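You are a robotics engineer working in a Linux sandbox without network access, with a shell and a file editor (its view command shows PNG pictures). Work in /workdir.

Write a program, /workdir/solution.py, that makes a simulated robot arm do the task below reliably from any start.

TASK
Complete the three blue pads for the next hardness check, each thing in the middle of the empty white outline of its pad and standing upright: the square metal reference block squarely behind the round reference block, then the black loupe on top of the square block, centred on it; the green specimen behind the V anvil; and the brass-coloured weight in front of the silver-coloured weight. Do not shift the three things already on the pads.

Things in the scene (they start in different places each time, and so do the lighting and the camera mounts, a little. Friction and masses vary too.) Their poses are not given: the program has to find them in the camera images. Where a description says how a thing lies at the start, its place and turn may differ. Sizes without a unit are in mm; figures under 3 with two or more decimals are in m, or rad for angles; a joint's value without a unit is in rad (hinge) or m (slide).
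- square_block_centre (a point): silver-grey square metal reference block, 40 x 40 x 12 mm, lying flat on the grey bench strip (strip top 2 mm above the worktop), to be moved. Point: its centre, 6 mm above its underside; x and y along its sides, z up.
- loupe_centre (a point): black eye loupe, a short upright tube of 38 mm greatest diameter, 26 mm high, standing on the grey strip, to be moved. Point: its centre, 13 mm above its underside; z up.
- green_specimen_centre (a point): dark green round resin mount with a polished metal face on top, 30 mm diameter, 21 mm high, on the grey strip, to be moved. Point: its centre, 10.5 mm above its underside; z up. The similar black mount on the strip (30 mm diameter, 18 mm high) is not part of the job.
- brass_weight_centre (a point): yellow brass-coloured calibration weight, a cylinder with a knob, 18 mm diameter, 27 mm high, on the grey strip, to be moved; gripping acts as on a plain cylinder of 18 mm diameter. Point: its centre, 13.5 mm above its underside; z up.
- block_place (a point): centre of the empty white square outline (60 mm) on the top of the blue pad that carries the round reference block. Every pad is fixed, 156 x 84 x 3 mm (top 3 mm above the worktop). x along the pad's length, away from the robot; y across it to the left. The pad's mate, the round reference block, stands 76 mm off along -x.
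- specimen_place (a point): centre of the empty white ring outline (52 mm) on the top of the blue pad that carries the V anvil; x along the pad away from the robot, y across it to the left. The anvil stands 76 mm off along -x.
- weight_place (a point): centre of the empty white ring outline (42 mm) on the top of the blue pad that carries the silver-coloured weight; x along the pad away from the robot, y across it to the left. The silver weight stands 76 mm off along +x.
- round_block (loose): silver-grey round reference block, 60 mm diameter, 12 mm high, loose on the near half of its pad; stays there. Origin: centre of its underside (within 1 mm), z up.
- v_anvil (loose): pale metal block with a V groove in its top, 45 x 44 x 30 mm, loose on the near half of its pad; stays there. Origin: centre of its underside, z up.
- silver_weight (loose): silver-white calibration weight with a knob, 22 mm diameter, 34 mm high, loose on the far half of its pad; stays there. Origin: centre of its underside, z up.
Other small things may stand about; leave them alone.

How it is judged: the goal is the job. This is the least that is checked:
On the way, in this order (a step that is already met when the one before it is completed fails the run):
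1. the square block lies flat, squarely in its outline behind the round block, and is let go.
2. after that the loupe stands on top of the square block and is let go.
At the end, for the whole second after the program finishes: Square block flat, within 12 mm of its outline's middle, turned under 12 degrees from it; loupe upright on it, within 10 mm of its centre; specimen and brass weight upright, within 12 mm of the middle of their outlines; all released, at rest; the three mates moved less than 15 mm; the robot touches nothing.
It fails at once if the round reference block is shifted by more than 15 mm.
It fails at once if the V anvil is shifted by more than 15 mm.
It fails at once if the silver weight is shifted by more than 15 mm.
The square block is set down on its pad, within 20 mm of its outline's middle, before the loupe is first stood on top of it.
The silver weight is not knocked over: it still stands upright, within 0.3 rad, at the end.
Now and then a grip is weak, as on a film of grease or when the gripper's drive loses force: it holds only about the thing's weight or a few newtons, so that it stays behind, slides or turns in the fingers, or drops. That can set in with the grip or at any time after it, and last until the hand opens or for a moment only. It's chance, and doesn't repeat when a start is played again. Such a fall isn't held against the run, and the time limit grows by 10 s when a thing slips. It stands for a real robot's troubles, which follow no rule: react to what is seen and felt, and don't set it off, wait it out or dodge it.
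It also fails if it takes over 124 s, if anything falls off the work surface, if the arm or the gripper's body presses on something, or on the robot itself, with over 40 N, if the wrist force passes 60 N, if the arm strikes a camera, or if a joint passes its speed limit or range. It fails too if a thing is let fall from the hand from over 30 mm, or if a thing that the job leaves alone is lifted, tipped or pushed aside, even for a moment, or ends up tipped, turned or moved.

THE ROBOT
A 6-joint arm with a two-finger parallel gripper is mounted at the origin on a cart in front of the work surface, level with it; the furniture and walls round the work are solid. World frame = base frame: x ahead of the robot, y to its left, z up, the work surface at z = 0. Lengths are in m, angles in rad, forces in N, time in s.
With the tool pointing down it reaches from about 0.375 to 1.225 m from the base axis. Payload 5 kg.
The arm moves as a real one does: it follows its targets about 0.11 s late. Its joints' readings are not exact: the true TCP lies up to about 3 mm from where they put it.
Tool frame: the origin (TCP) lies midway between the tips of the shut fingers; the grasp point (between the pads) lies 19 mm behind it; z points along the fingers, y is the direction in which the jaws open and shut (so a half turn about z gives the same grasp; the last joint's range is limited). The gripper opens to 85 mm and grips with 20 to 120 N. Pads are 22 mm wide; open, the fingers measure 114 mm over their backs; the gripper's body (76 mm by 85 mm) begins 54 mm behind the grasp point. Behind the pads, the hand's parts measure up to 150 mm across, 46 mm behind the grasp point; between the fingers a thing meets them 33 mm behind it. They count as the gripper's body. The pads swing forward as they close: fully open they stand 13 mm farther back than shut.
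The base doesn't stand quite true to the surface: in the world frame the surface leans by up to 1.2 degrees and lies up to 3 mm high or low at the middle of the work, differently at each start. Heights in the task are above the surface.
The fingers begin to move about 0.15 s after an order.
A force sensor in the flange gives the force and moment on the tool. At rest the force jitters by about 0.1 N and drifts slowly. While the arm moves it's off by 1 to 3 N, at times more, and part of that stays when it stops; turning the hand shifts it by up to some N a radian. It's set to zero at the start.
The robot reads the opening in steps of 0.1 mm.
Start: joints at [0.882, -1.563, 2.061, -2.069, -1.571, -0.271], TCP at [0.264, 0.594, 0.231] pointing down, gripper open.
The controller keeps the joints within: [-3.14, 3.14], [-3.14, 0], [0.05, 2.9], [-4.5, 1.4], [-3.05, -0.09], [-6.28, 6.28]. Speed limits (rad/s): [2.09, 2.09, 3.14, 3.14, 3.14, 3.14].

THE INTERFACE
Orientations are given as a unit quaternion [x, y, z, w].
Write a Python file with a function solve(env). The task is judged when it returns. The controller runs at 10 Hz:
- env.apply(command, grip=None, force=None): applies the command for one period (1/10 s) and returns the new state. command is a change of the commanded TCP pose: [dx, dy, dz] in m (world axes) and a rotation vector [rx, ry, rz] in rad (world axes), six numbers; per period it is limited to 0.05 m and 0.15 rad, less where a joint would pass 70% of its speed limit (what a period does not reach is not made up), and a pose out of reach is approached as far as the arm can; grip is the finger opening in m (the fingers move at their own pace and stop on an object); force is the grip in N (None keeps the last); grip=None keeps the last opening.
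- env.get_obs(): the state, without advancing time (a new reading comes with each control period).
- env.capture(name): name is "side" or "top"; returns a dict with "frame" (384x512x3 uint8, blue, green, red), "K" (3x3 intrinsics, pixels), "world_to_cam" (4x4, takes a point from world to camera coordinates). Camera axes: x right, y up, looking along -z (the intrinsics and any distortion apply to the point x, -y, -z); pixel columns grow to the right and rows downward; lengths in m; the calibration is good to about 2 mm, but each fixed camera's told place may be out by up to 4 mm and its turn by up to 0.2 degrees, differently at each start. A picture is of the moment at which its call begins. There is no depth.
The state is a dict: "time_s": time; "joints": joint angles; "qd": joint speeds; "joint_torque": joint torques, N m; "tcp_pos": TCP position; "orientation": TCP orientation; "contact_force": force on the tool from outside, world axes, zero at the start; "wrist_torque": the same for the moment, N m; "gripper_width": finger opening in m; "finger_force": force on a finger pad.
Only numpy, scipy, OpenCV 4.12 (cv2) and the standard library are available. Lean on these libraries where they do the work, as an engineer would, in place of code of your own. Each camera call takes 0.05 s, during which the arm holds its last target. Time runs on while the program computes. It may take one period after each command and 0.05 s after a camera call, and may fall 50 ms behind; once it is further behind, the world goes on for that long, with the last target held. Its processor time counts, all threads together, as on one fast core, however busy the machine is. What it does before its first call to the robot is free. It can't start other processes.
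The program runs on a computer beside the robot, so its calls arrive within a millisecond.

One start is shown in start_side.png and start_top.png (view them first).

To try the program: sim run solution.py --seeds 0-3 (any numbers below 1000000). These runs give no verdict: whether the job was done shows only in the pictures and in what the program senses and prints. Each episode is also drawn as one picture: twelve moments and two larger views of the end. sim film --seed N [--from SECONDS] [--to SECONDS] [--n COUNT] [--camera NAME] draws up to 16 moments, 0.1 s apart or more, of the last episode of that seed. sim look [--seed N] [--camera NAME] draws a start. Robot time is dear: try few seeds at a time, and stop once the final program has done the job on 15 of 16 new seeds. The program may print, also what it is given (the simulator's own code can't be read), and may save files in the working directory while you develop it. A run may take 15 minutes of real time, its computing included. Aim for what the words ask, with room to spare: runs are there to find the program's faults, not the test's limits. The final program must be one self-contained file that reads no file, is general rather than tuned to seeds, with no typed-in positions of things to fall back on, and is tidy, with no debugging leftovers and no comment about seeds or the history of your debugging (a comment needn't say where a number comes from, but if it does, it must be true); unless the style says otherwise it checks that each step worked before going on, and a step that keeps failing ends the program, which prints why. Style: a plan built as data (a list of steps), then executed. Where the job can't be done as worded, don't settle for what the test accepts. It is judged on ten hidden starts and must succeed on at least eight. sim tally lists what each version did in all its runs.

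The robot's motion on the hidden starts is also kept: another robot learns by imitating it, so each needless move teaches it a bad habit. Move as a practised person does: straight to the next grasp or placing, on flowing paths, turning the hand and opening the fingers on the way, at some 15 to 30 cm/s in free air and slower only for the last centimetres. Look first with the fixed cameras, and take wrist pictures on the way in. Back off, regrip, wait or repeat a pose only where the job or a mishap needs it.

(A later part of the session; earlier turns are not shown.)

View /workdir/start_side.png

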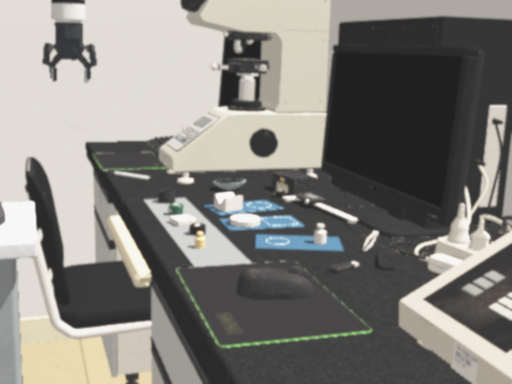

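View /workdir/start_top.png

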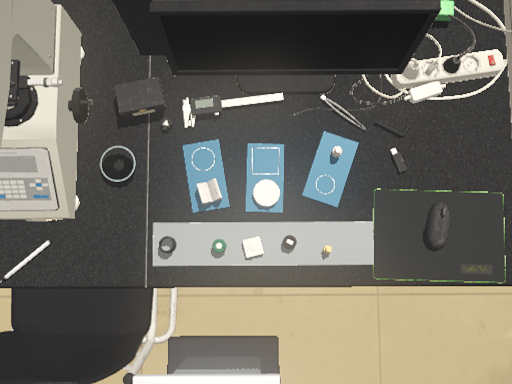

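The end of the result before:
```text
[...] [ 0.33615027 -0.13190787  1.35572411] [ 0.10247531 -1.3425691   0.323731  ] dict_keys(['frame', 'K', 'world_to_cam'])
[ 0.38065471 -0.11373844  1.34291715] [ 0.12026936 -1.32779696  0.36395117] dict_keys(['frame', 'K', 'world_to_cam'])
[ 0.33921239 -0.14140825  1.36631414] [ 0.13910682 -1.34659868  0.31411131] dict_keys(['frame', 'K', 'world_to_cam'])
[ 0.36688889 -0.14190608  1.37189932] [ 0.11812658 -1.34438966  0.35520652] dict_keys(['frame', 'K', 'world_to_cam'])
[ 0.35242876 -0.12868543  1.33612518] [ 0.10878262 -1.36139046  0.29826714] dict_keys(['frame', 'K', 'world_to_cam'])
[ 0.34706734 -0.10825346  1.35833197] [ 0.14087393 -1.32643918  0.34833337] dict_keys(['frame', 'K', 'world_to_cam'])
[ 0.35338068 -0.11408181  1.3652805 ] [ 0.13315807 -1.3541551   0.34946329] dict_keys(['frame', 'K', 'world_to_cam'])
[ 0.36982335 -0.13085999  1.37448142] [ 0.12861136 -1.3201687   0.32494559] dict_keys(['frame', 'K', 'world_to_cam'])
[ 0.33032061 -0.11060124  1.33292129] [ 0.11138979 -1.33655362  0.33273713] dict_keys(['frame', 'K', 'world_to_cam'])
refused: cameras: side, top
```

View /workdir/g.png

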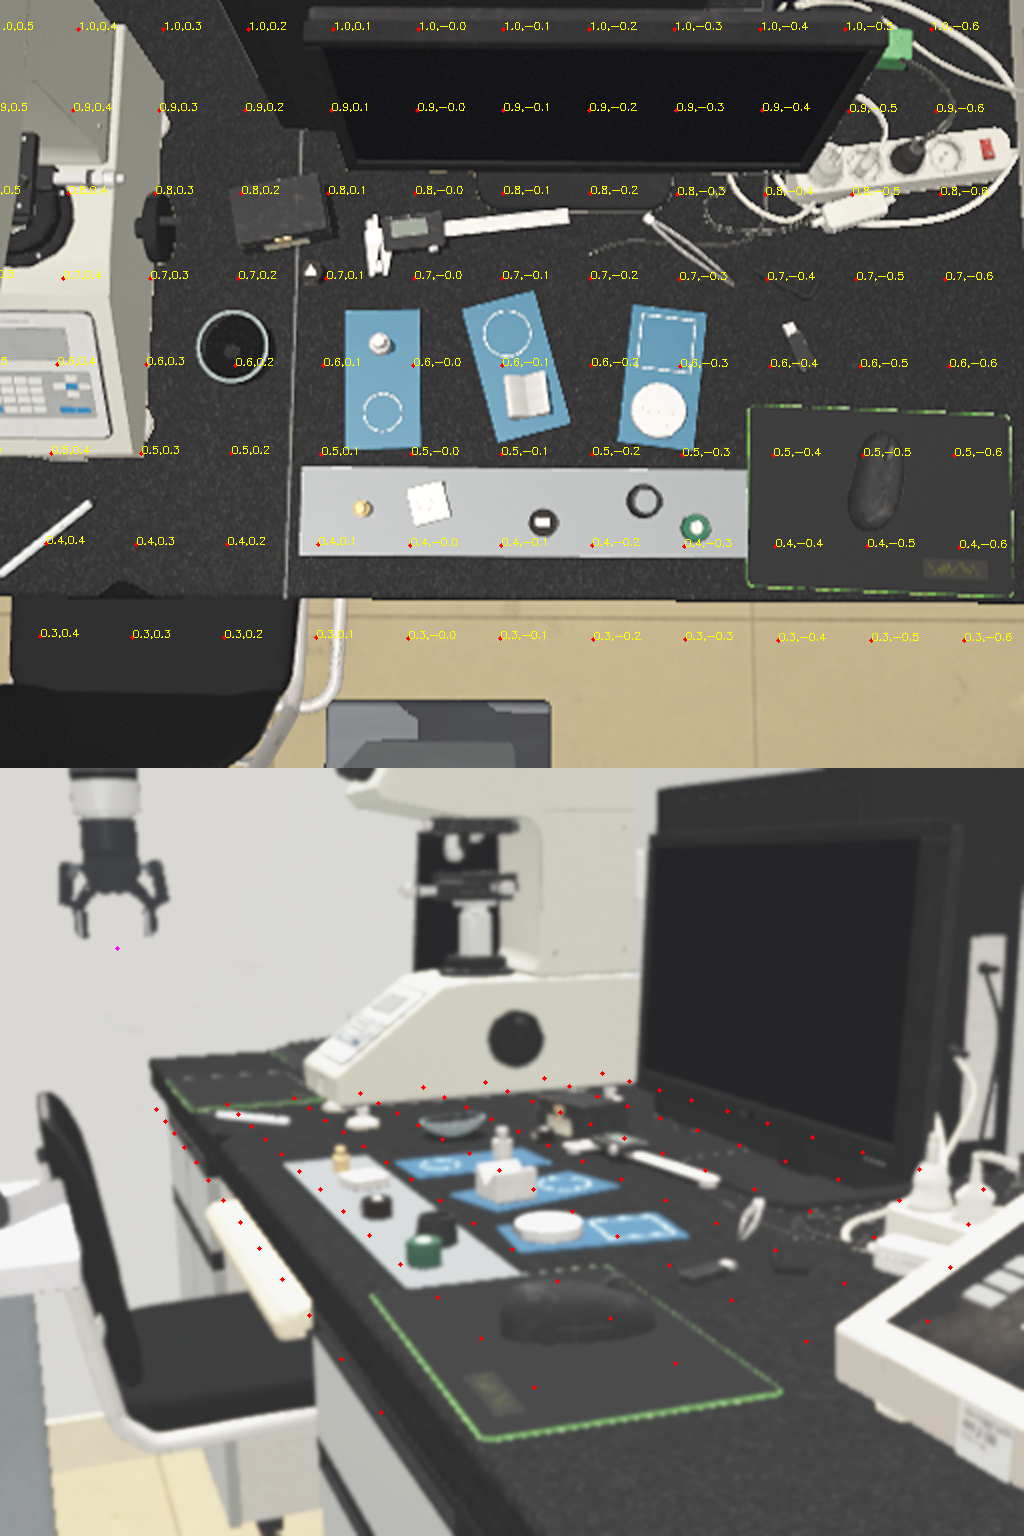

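```bash
cd /workdir; mkdir -p ex; cat > explore.py <<'E'
import numpy as np, cv2, pickle, os, glob
from scipy.spatial.transform import Rotation as R
def solve(env):
    shots=[];log=[]
    o=env.get_obs(); cmd=np.r_[o['tcp_pos'],np.radians(-24.0)]
    def shot():
        shots.append(dict(obs=env.get_obs(),top=env.capture('top'),side=env.capture('side')))
    def step(t,grip=None):
        d=t-cmd; o=env.apply([*d[:3],0,0,d[3]],grip,40); cmd[:]=t; log.append((cmd.copy(),grip,o)); return o
    def go(t,T,grip=None,wait=3):
        a=cmd.copy();n=int(T*10)
        for i in range(1,n+1):
            s=i/n; s=s*s*(3-2*s); step(a+(np.array(t)-a)*s,grip)
        for i in range(wait): step(cmd.copy(),grip)
    shot()
    y0=cmd[3]
    for t,g in [((.34,.38,.19,y0),None),((.40,.2,.15,y0),None),((.43,.05,.10,0),None),((.43,-.12,.08,0),None),((.43,-.3,.06,0),.06),((.6,-.25,.07,-1.57),.04),((.62,0,.07,-1.57),.02),((.43,-.1,.07,-1.57),.06)]:
        go(t,1.4,g); shot()
    go((.43,.17,.05,-1.57),1.8,.06); go((.43,.17,.012,-1.57),.6,.06)
    f0=env.get_obs()['contact_force'][2]
    for i in range(40):
        o=step(cmd-[0,0,.001,0])
        if o['contact_force'][2]-f0>6:break
    for i in range(4): step(cmd.copy())
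    shot()
    go(cmd+[0,0,.03,0],.5)
    for i in range(12): step(cmd.copy(),0.0)
    shot()
    for i in range(12): step(cmd.copy(),0.085)
    pickle.dump((shots,log),open('/workdir/ex/%d.pkl'%len(glob.glob('/workdir/ex/*.pkl')),'wb'))
E
sim run explore.py --seeds 0; cat > v3.py <<'E'
import pickle,cv2,numpy as np
np.set_printoptions(precision=4,suppress=True,linewidth=200)
S,L=pickle.load(open('ex/0.pkl','rb'))
for n in('top','side'):
    t=[s[n]['frame'] for s in S]; t+= [t[0]*0]*(12-len(t))
    cv2.imwrite('e_%s.png'%n,np.vstack([np.hstack(t[i:i+3]) for i in range(0,12,3)]))
for c,g,o in L[:20]+L[68:88]+L[165:]: print('%.2f'%o['time_s'],c,g,o['tcp_pos'],o['contact_force'].round(1),round(o['gripper_width'],4),round(o['finger_force'],1))
E
python3 v3.py
```

View /workdir/e_top.png

View /workdir/e_side.png

```text
seed 0: stopped at 18.87 s: the force at the wrist passed 60 N (18.87 s)
  peaks (forces smoothed over 0.04 s; joint_speed as a share of its limit): {'wrist_N': 60.35, 'joint_speed': 0.57}
seed 0 drawn, picture: /workdir/pics/film_15_0.png
1 run
Traceback (most recent call last):
  File "/workdir/v3.py", line 3, in <module>
    S,L=pickle.load(open('ex/0.pkl','rb'))
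                    ~~~~^^^^^^^^^^^^^^^^^
FileNotFoundError: [Errno 2] No such file or directory: 'ex/0.pkl'
```

```text
The path /workdir/e_top.png does not exist. Please provide a valid path.
```

```text
The path /workdir/e_side.png does not exist. Please provide a valid path.
```

View /workdir/pics/film_15_0.png

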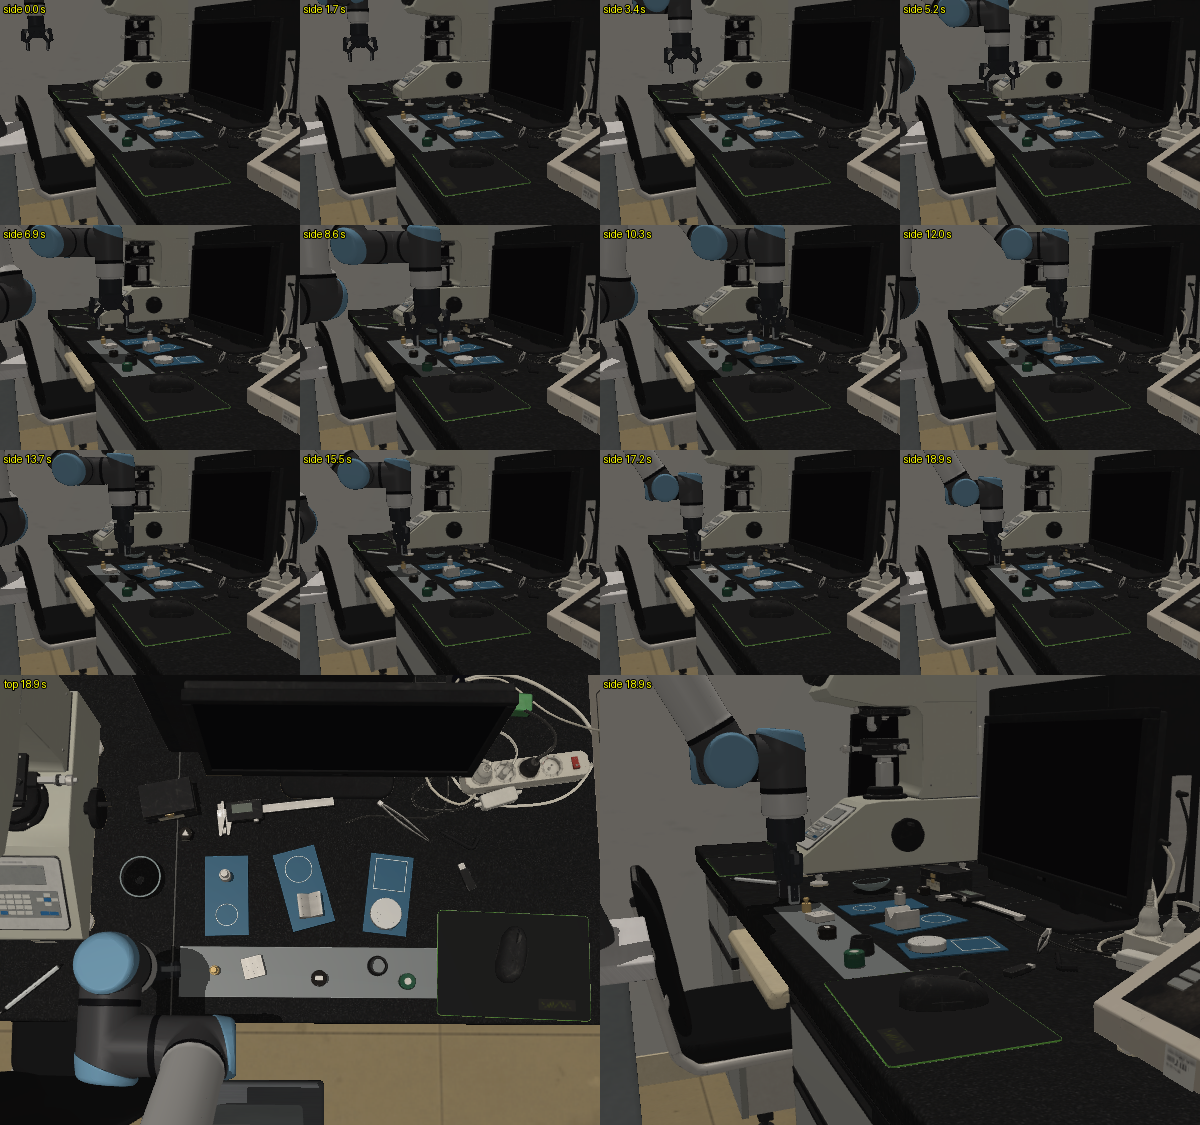

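```bash
cd /workdir; python3 - <<'E'
s=open('explore.py').read()
s=s.replace("    go((.43,.17,.05","    pickle.dump((shots,log),open('/workdir/ex/0.pkl','wb'))\n    go((.43,.17,.05")
s=s.replace("range(40)","range(90)").replace(".001,0])",".0003,0])").replace(">6:break",">3:break")
s=s.replace("'/workdir/ex/%d.pkl'%len(glob.glob('/workdir/ex/*.pkl'))","'/workdir/ex/0.pkl'")
open('explore.py','w').write(s)
E
sim run explore.py --seeds 0; python3 v3.py
```

View /workdir/e_top.png

View /workdir/e_side.png

```text
seed 0: ran (26.6 s)
  peaks (forces smoothed over 0.04 s; joint_speed as a share of its limit): {'wrist_N': 27.37, 'joint_speed': 0.57}
seed 0 drawn, picture: /workdir/pics/film_16_0.png
1 run
0.20 [ 0.2649  0.591   0.2307 -0.4189] None [0.264  0.5934 0.2312] [-0.9  0.6 -0.2] 0.0854 0.0
0.30 [ 0.268   0.5822  0.2291 -0.4189] None [0.2654 0.5897 0.2305] [-1.   0.5  0.4] 0.0854 0.0
0.40 [ 0.2728  0.5688  0.2265 -0.4189] None [0.2685 0.581  0.2288] [-0.6  1.   0.6] 0.0854 0.0
0.50 [ 0.2789  0.5517  0.2231 -0.4189] None [0.2733 0.5678 0.2263] [-0.3  0.8  0.2] 0.0854 0.0
0.60 [ 0.286   0.5317  0.2193 -0.4189] None [0.2794 0.5509 0.2231] [-0.7  0.4  0.1] 0.0854 0.0
0.70 [ 0.2938  0.5098  0.2151 -0.4189] None [0.2865 0.5311 0.2193] [-1.   0.6 -0.1] 0.0854 0.0
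0.80 [ 0.3019  0.4871  0.2107 -0.4189] None [0.2942 0.5095 0.2151] [-0.7  0.9 -0.2] 0.0854 0.0
0.90 [ 0.31    0.4643  0.2063 -0.4189] None [0.3022 0.4869 0.2108] [-0.4  0.4 -0.2] 0.0854 0.0
1.00 [ 0.3178  0.4424  0.2021 -0.4189] None [0.3103 0.4644 0.2064] [-0.3  0.5 -0.7] 0.0854 0.0
1.10 [ 0.3249  0.4224  0.1982 -0.4189] None [0.3179 0.4428 0.2022] [-0.1  0.4 -0.4] 0.0854 0.0
1.20 [ 0.331   0.4053  0.1949 -0.4189] None [0.3249 0.4231 0.1984] [ 0.6  0.8 -0.6] 0.0854 0.0
1.30 [ 0.3358  0.3919  0.1923 -0.4189] None [0.3308 0.4061 0.1951] [-0.9 -0.1 -0.2] 0.0854 0.0
1.40 [ 0.3389  0.3831  0.1906 -0.4189] None [0.3355 0.393  0.1925] [ 0.   1.  -0.7] 0.0854 0.0
1.50 [ 0.34    0.38    0.19   -0.4189] None [0.3384 0.3845 0.1908] [-0.1  0.3 -0.4] 0.0854 0.0
1.60 [ 0.34    0.38    0.19   -0.4189] None [0.3397 0.3809 0.1901] [-0.2  0.7 -0.6] 0.0854 0.0
1.70 [ 0.34    0.38    0.19   -0.4189] None [0.34   0.3801 0.19  ] [ 0.   0.5 -0.4] 0.0854 0.0
1.80 [ 0.34    0.38    0.19   -0.4189] None [0.34 0.38 0.19] [ 0.1  0.7 -0.4] 0.0854 0.0
2.00 [ 0.3409  0.3774  0.1894 -0.4189] None [0.3402 0.3794 0.1899] [-0.1  0.9 -0.2] 0.0854 0.0
2.10 [ 0.3433  0.37    0.1878 -0.4189] None [0.3413 0.3763 0.1892] [-0.7  1.  -0.1] 0.0854 0.0
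2.20 [ 0.3471  0.3587  0.1853 -0.4189] None [0.3438 0.369  0.1876] [-1.2  1.2  0.1] 0.0854 0.0
7.40 [ 0.43   -0.1226  0.0797  0.    ] 0.06 [ 0.43   -0.1206  0.0799] [-2.7  0.7  0.1] 0.0854 0.0
7.50 [ 0.43   -0.13    0.0789  0.    ] 0.06 [ 0.43   -0.1237  0.0796] [-2.4  1.2  0.3] 0.0798 0.0
7.60 [ 0.43   -0.1413  0.0776  0.    ] 0.06 [ 0.43   -0.1309  0.0787] [-2.3  1.1 -0.4] 0.0662 0.0
7.70 [ 0.43   -0.1557  0.076   0.    ] 0.06 [ 0.4301 -0.142   0.0776] [-2.7  1.2 -0.5] 0.06 0.0
7.80 [ 0.43   -0.1725  0.0742  0.    ] 0.06 [ 0.4301 -0.1563  0.076 ] [-2.4  1.1  0.1] 0.06 0.0
7.90 [ 0.43   -0.1908  0.0721  0.    ] 0.06 [ 0.4302 -0.1729  0.0742] [-2.6  1.5  0.2] 0.06 0.0
8.00 [ 0.43 -0.21  0.07  0.  ] 0.06 [ 0.4302 -0.191   0.0722] [-3.2  0.7  0.1] 0.06 0.0
8.10 [ 0.43   -0.2292  0.0679  0.    ] 0.06 [ 0.4302 -0.21    0.0701] [-2.3  0.9  0.2] 0.06 0.0
8.20 [ 0.43   -0.2475  0.0658  0.    ] 0.06 [ 0.4302 -0.229   0.068 ] [-3.1  0.6  0.3] 0.06 0.0
8.30 [ 0.43   -0.2643  0.064   0.    ] 0.06 [ 0.4302 -0.2472  0.0659] [-2.2  0.2 -0.2] 0.06 0.0
8.40 [ 0.43   -0.2787  0.0624  0.    ] 0.06 [ 0.4301 -0.2638  0.0641] [-2.8  0.1  0.3] 0.06 0.0
8.50 [ 0.43   -0.29    0.0611  0.    ] 0.06 [ 0.4301 -0.278   0.0625] [-2.3  0.6 -0.2] 0.06 0.0
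8.60 [ 0.43   -0.2974  0.0603  0.    ] 0.06 [ 0.4301 -0.2891  0.0613] [-2.3 -0.7 -0.5] 0.06 0.0
8.70 [ 0.43 -0.3   0.06  0.  ] 0.06 [ 0.4301 -0.2963  0.0605] [-2.6 -0.2  0.1] 0.06 0.0
8.80 [ 0.43 -0.3   0.06  0.  ] 0.06 [ 0.43   -0.2993  0.0601] [-2.3  0.1 -0.2] 0.06 0.0
8.90 [ 0.43 -0.3   0.06  0.  ] 0.06 [ 0.43   -0.2999  0.06  ] [-2.8  0.6 -0.3] 0.06 0.0
9.00 [ 0.43 -0.3   0.06  0.  ] 0.06 [ 0.43 -0.3   0.06] [-2.7  0.5 -0.1] 0.06 0.0
9.20 [ 0.4325 -0.2993  0.0601 -0.0229] 0.04 [ 0.4306 -0.2998  0.06  ] [-2.9 -0.  -0. ] 0.06 0.0
9.30 [ 0.4394 -0.2972  0.0606 -0.087 ] 0.04 [ 0.4335 -0.2989  0.0602] [-3.1 -0.2 -0.6] 0.0541 0.0
9.40 [ 0.4501 -0.2941  0.0612 -0.1854] 0.04 [ 0.4404 -0.2969  0.0606] [-3.6 -0.5  0.1] 0.0406 0.0
17.50 [ 0.43   0.17   0.012 -1.57 ] 0.06 [0.43  0.17  0.012] [ 4.2 -4.7  0.1] 0.06 0.0
17.60 [ 0.43    0.17    0.0117 -1.57  ] None [0.43   0.17   0.0119] [ 4.2 -4.8 -0.3] 0.06 0.0
17.70 [ 0.43    0.17    0.0114 -1.57  ] None [0.43   0.17   0.0117] [ 4.2 -4.3 -0.2] 0.06 0.0
17.80 [ 0.43    0.17    0.0111 -1.57  ] None [0.43   0.17   0.0114] [ 4.1 -3.8  0.1] 0.06 0.0
17.90 [ 0.43    0.17    0.0108 -1.57  ] None [0.43   0.17   0.0111] [ 4.1 -3.9 -0. ] 0.06 0.0
18.00 [ 0.43    0.17    0.0105 -1.57  ] None [0.43   0.17   0.0108] [ 4.4 -3.8  0.4] 0.06 0.0
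18.10 [ 0.43    0.17    0.0102 -1.57  ] None [0.43   0.17   0.0105] [ 4.6 -4.2  0.2] 0.06 0.0
18.20 [ 0.43    0.17    0.0099 -1.57  ] None [0.43   0.17   0.0102] [ 4.4 -4.  -0.1] 0.06 0.0
18.30 [ 0.43    0.17    0.0096 -1.57  ] None [0.43   0.17   0.0099] [ 4.9 -4.3  0.2] 0.06 0.0
18.40 [ 0.43    0.17    0.0093 -1.57  ] None [0.43   0.17   0.0096] [ 4.7 -4.3  0.1] 0.06 0.0
18.50 [ 0.43   0.17   0.009 -1.57 ] None [0.43   0.17   0.0093] [ 4.4 -4.6  0.5] 0.06 0.0
18.60 [ 0.43    0.17    0.0087 -1.57  ] None [0.43  0.17  0.009] [ 4.2 -4.2  0.6] 0.06 0.0
18.70 [ 0.43    0.17    0.0084 -1.57  ] None [0.43   0.17   0.0087] [ 4.6 -4.2  0.1] 0.06 0.0
18.80 [ 0.43    0.17    0.0081 -1.57  ] None [0.43   0.17   0.0084] [ 4.3 -4.  -0.2] 0.06 0.0
18.90 [ 0.43    0.17    0.0078 -1.57  ] None [0.43   0.17   0.0081] [ 4.6 -4.3 -0.1] 0.06 0.0
19.00 [ 0.43    0.17    0.0075 -1.57  ] None [0.43   0.17   0.0078] [ 4.4 -4.7  0.2] 0.06 0.0
19.10 [ 0.43    0.17    0.0072 -1.57  ] None [0.43   0.17   0.0075] [ 4.9 -4.3  0.2] 0.06 0.0
19.20 [ 0.43    0.17    0.0069 -1.57  ] None [0.43   0.17   0.0072] [ 4.7 -4.2  0.2] 0.06 0.0
19.30 [ 0.43    0.17    0.0066 -1.57  ] None [0.43   0.17   0.0069] [ 4.2 -4.   0.1] 0.06 0.0
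19.40 [ 0.43    0.17    0.0063 -1.57  ] None [0.43   0.17   0.0066] [ 4.2 -4.4 -0.2] 0.06 0.0
19.50 [ 0.43   0.17   0.006 -1.57 ] None [0.43   0.17   0.0063] [ 4.4 -4.   0.1] 0.06 0.0
19.60 [ 0.43    0.17    0.0057 -1.57  ] None [0.43  0.17  0.006] [ 4.9 -3.7  0.3] 0.06 0.0
19.70 [ 0.43    0.17    0.0054 -1.57  ] None [0.43   0.17   0.0057] [ 4.7 -3.8 -0. ] 0.06 0.0
19.80 [ 0.43    0.17    0.0051 -1.57  ] None [0.43   0.17   0.0054] [ 4.7 -3.4  0.5] 0.06 0.0
19.90 [ 0.43    0.17    0.0048 -1.57  ] None [0.43   0.17   0.0051] [ 4.2 -3.7  0.3] 0.06 0.0
20.00 [ 0.43    0.17    0.0045 -1.57  ] None [0.43   0.17   0.0048] [ 4.6 -3.6  0.5] 0.06 0.0
20.10 [ 0.43    0.17    0.0042 -1.57  ] None [0.43   0.17   0.0045] [ 4.4 -3.7  0.6] 0.06 0.0
20.20 [ 0.43    0.17    0.0039 -1.57  ] None [0.43   0.17   0.0042] [ 4.8 -3.8  0.6] 0.06 0.0
20.30 [ 0.43    0.17    0.0036 -1.57  ] None [0.43   0.17   0.0039] [ 4.4 -3.8  0.6] 0.06 0.0
20.40 [ 0.43    0.17    0.0033 -1.57  ] None [0.43   0.17   0.0036] [ 4.3 -4.1  0.4] 0.06 0.0
20.50 [ 0.43   0.17   0.003 -1.57 ] None [0.43   0.17   0.0033] [ 5.  -4.   0.1] 0.06 0.0
20.60 [ 0.43    0.17    0.0027 -1.57  ] None [0.43  0.17  0.003] [ 5.  -4.   0.3] 0.06 0.0
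20.70 [ 0.43    0.17    0.0024 -1.57  ] None [0.43   0.17   0.0027] [ 4.9 -3.8 -0. ] 0.06 0.0
20.80 [ 0.43    0.17    0.0021 -1.57  ] None [0.43   0.17   0.0024] [ 4.8 -4.   0.3] 0.06 0.0
20.90 [ 0.43    0.17    0.0018 -1.57  ] None [0.43   0.17   0.0021] [ 4.7 -3.9  0.1] 0.06 0.0
21.00 [ 0.43    0.17    0.0015 -1.57  ] None [0.43   0.17   0.0018] [ 4.3 -4.   0.4] 0.06 0.0
21.10 [ 0.43    0.17    0.0012 -1.57  ] None [0.43   0.17   0.0015] [ 4.3 -3.8  0.5] 0.06 0.0
21.20 [ 0.43    0.17    0.0009 -1.57  ] None [0.43   0.17   0.0012] [ 4.4 -3.7  0.5] 0.06 0.0
21.30 [ 0.43    0.17    0.0006 -1.57  ] None [0.43   0.17   0.0009] [ 4.3 -3.4  0.3] 0.06 0.0
21.40 [ 0.43    0.17    0.0003 -1.57  ] None [0.43   0.17   0.0006] [ 4.5 -3.5  0.7] 0.06 0.0
21.50 [ 0.43  0.17 -0.   -1.57] None [0.4301 0.17   0.0004] [-1.9 -4.4 14.3] 0.06 7.0
21.60 [ 0.43  0.17 -0.   -1.57] None [0.4301 0.1701 0.0003] [-6.4 -5.7 24.6] 0.06 12.1
21.70 [ 0.43  0.17 -0.   -1.57] None [0.4301 0.1701 0.0003] [-7.2 -5.7 24.9] 0.06 12.4
21.80 [ 0.43  0.17 -0.   -1.57] None [0.4301 0.1701 0.0003] [-6.9 -5.7 24.9] 0.06 12.3
21.90 [ 0.43  0.17 -0.   -1.57] None [0.4301 0.1701 0.0003] [-7.  -5.5 24.7] 0.06 12.3
22.10 [ 0.43    0.17    0.0031 -1.57  ] None [0.43   0.17   0.0008] [ 4.3 -3.8  0.1] 0.06 0.0
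22.20 [ 0.43    0.17    0.0106 -1.57  ] None [0.4299 0.17   0.0041] [ 4.3 -3.6 -1.3] 0.06 0.0
22.30 [ 0.43    0.17    0.0194 -1.57  ] None [0.4299 0.17   0.0109] [ 4.8 -3.6 -0.6] 0.06 0.0
22.40 [ 0.43    0.17    0.0269 -1.57  ] None [0.43   0.17   0.0192] [ 4.1 -3.4 -0.3] 0.06 0.0
22.50 [ 0.43  0.17  0.03 -1.57] None [0.4301 0.17   0.026 ] [ 4.5 -3.9 -0. ] 0.06 0.0
22.60 [ 0.43  0.17  0.03 -1.57] None [0.4302 0.17   0.0293] [ 4.1 -3.9  0. ] 0.06 0.0
22.70 [ 0.43  0.17  0.03 -1.57] None [0.4301 0.17   0.03  ] [ 4.4 -4.  -0.9] 0.06 0.0
22.80 [ 0.43  0.17  0.03 -1.57] None [0.43 0.17 0.03] [ 4.6 -3.9 -0.9] 0.06 0.0
22.90 [ 0.43  0.17  0.03 -1.57] 0.0 [0.43 0.17 0.03] [ 4.5 -4.1 -0.7] 0.06 0.0
23.00 [ 0.43  0.17  0.03 -1.57] 0.0 [0.43 0.17 0.03] [ 4.6 -4.  -0.8] 0.0541 0.0
23.10 [ 0.43  0.17  0.03 -1.57] 0.0 [0.43 0.17 0.03] [ 4.5 -3.8 -0.9] 0.0394 0.0
23.20 [ 0.43  0.17  0.03 -1.57] 0.0 [0.43 0.17 0.03] [ 4.5 -4.  -0.7] 0.0242 0.0
23.30 [ 0.43  0.17  0.03 -1.57] 0.0 [0.43 0.17 0.03] [ 4.6 -3.9 -0.7] 0.0092 0.0
23.40 [ 0.43  0.17  0.03 -1.57] 0.0 [0.43 0.17 0.03] [ 4.6 -4.  -0.6] 0.0 0.0
23.50 [ 0.43  0.17  0.03 -1.57] 0.0 [0.43 0.17 0.03] [ 4.7 -4.  -0.7] 0.0 0.0
23.60 [ 0.43  0.17  0.03 -1.57] 0.0 [0.43 0.17 0.03] [ 4.5 -3.8 -0.6] 0.0 0.0
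23.70 [ 0.43  0.17  0.03 -1.57] 0.0 [0.43 0.17 0.03] [ 4.6 -4.1 -0.3] 0.0 0.0
23.80 [ 0.43  0.17  0.03 -1.57] 0.0 [0.43 0.17 0.03] [ 4.5 -4.  -0.5] 0.0 0.0
23.90 [ 0.43  0.17  0.03 -1.57] 0.0 [0.43 0.17 0.03] [ 4.6 -3.8 -0.6] 0.0 0.0
24.00 [ 0.43  0.17  0.03 -1.57] 0.0 [0.43 0.17 0.03] [ 4.2 -4.1 -0.7] 0.0 0.0
24.20 [ 0.43  0.17  0.03 -1.57] 0.085 [0.43 0.17 0.03] [ 4.7 -4.1 -0.6] 0.0 0.0
24.30 [ 0.43  0.17  0.03 -1.57] 0.085 [0.43 0.17 0.03] [ 4.6 -4.2 -0.7] 0.006 0.0
24.40 [ 0.43  0.17  0.03 -1.57] 0.085 [0.43 0.17 0.03] [ 4.5 -4.2 -0.8] 0.0207 0.0
24.50 [ 0.43  0.17  0.03 -1.57] 0.085 [0.43 0.17 0.03] [ 4.5 -4.2 -0.7] 0.0358 0.0
24.60 [ 0.43  0.17  0.03 -1.57] 0.085 [0.43 0.17 0.03] [ 4.6 -4.  -0.6] 0.0507 0.0
24.70 [ 0.43  0.17  0.03 -1.57] 0.085 [0.43 0.17 0.03] [ 4.4 -4.  -1. ] 0.0653 0.0
24.80 [ 0.43  0.17  0.03 -1.57] 0.085 [0.43 0.17 0.03] [ 4.7 -3.5 -0.7] 0.079 0.0
24.90 [ 0.43  0.17  0.03 -1.57] 0.085 [0.43 0.17 0.03] [ 4.7 -4.2 -0.7] 0.085 0.0
25.00 [ 0.43  0.17  0.03 -1.57] 0.085 [0.43 0.17 0.03] [ 4.3 -4.  -0.7] 0.085 0.0
25.10 [ 0.43  0.17  0.03 -1.57] 0.085 [0.43 0.17 0.03] [ 4.3 -4.4 -0.6] 0.085 0.0
25.20 [ 0.43  0.17  0.03 -1.57] 0.085 [0.43 0.17 0.03] [ 4.5 -4.  -0.6] 0.085 0.0
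25.30 [ 0.43  0.17  0.03 -1.57] 0.085 [0.43 0.17 0.03] [ 4.6 -4.1 -0.7] 0.085 0.0
```

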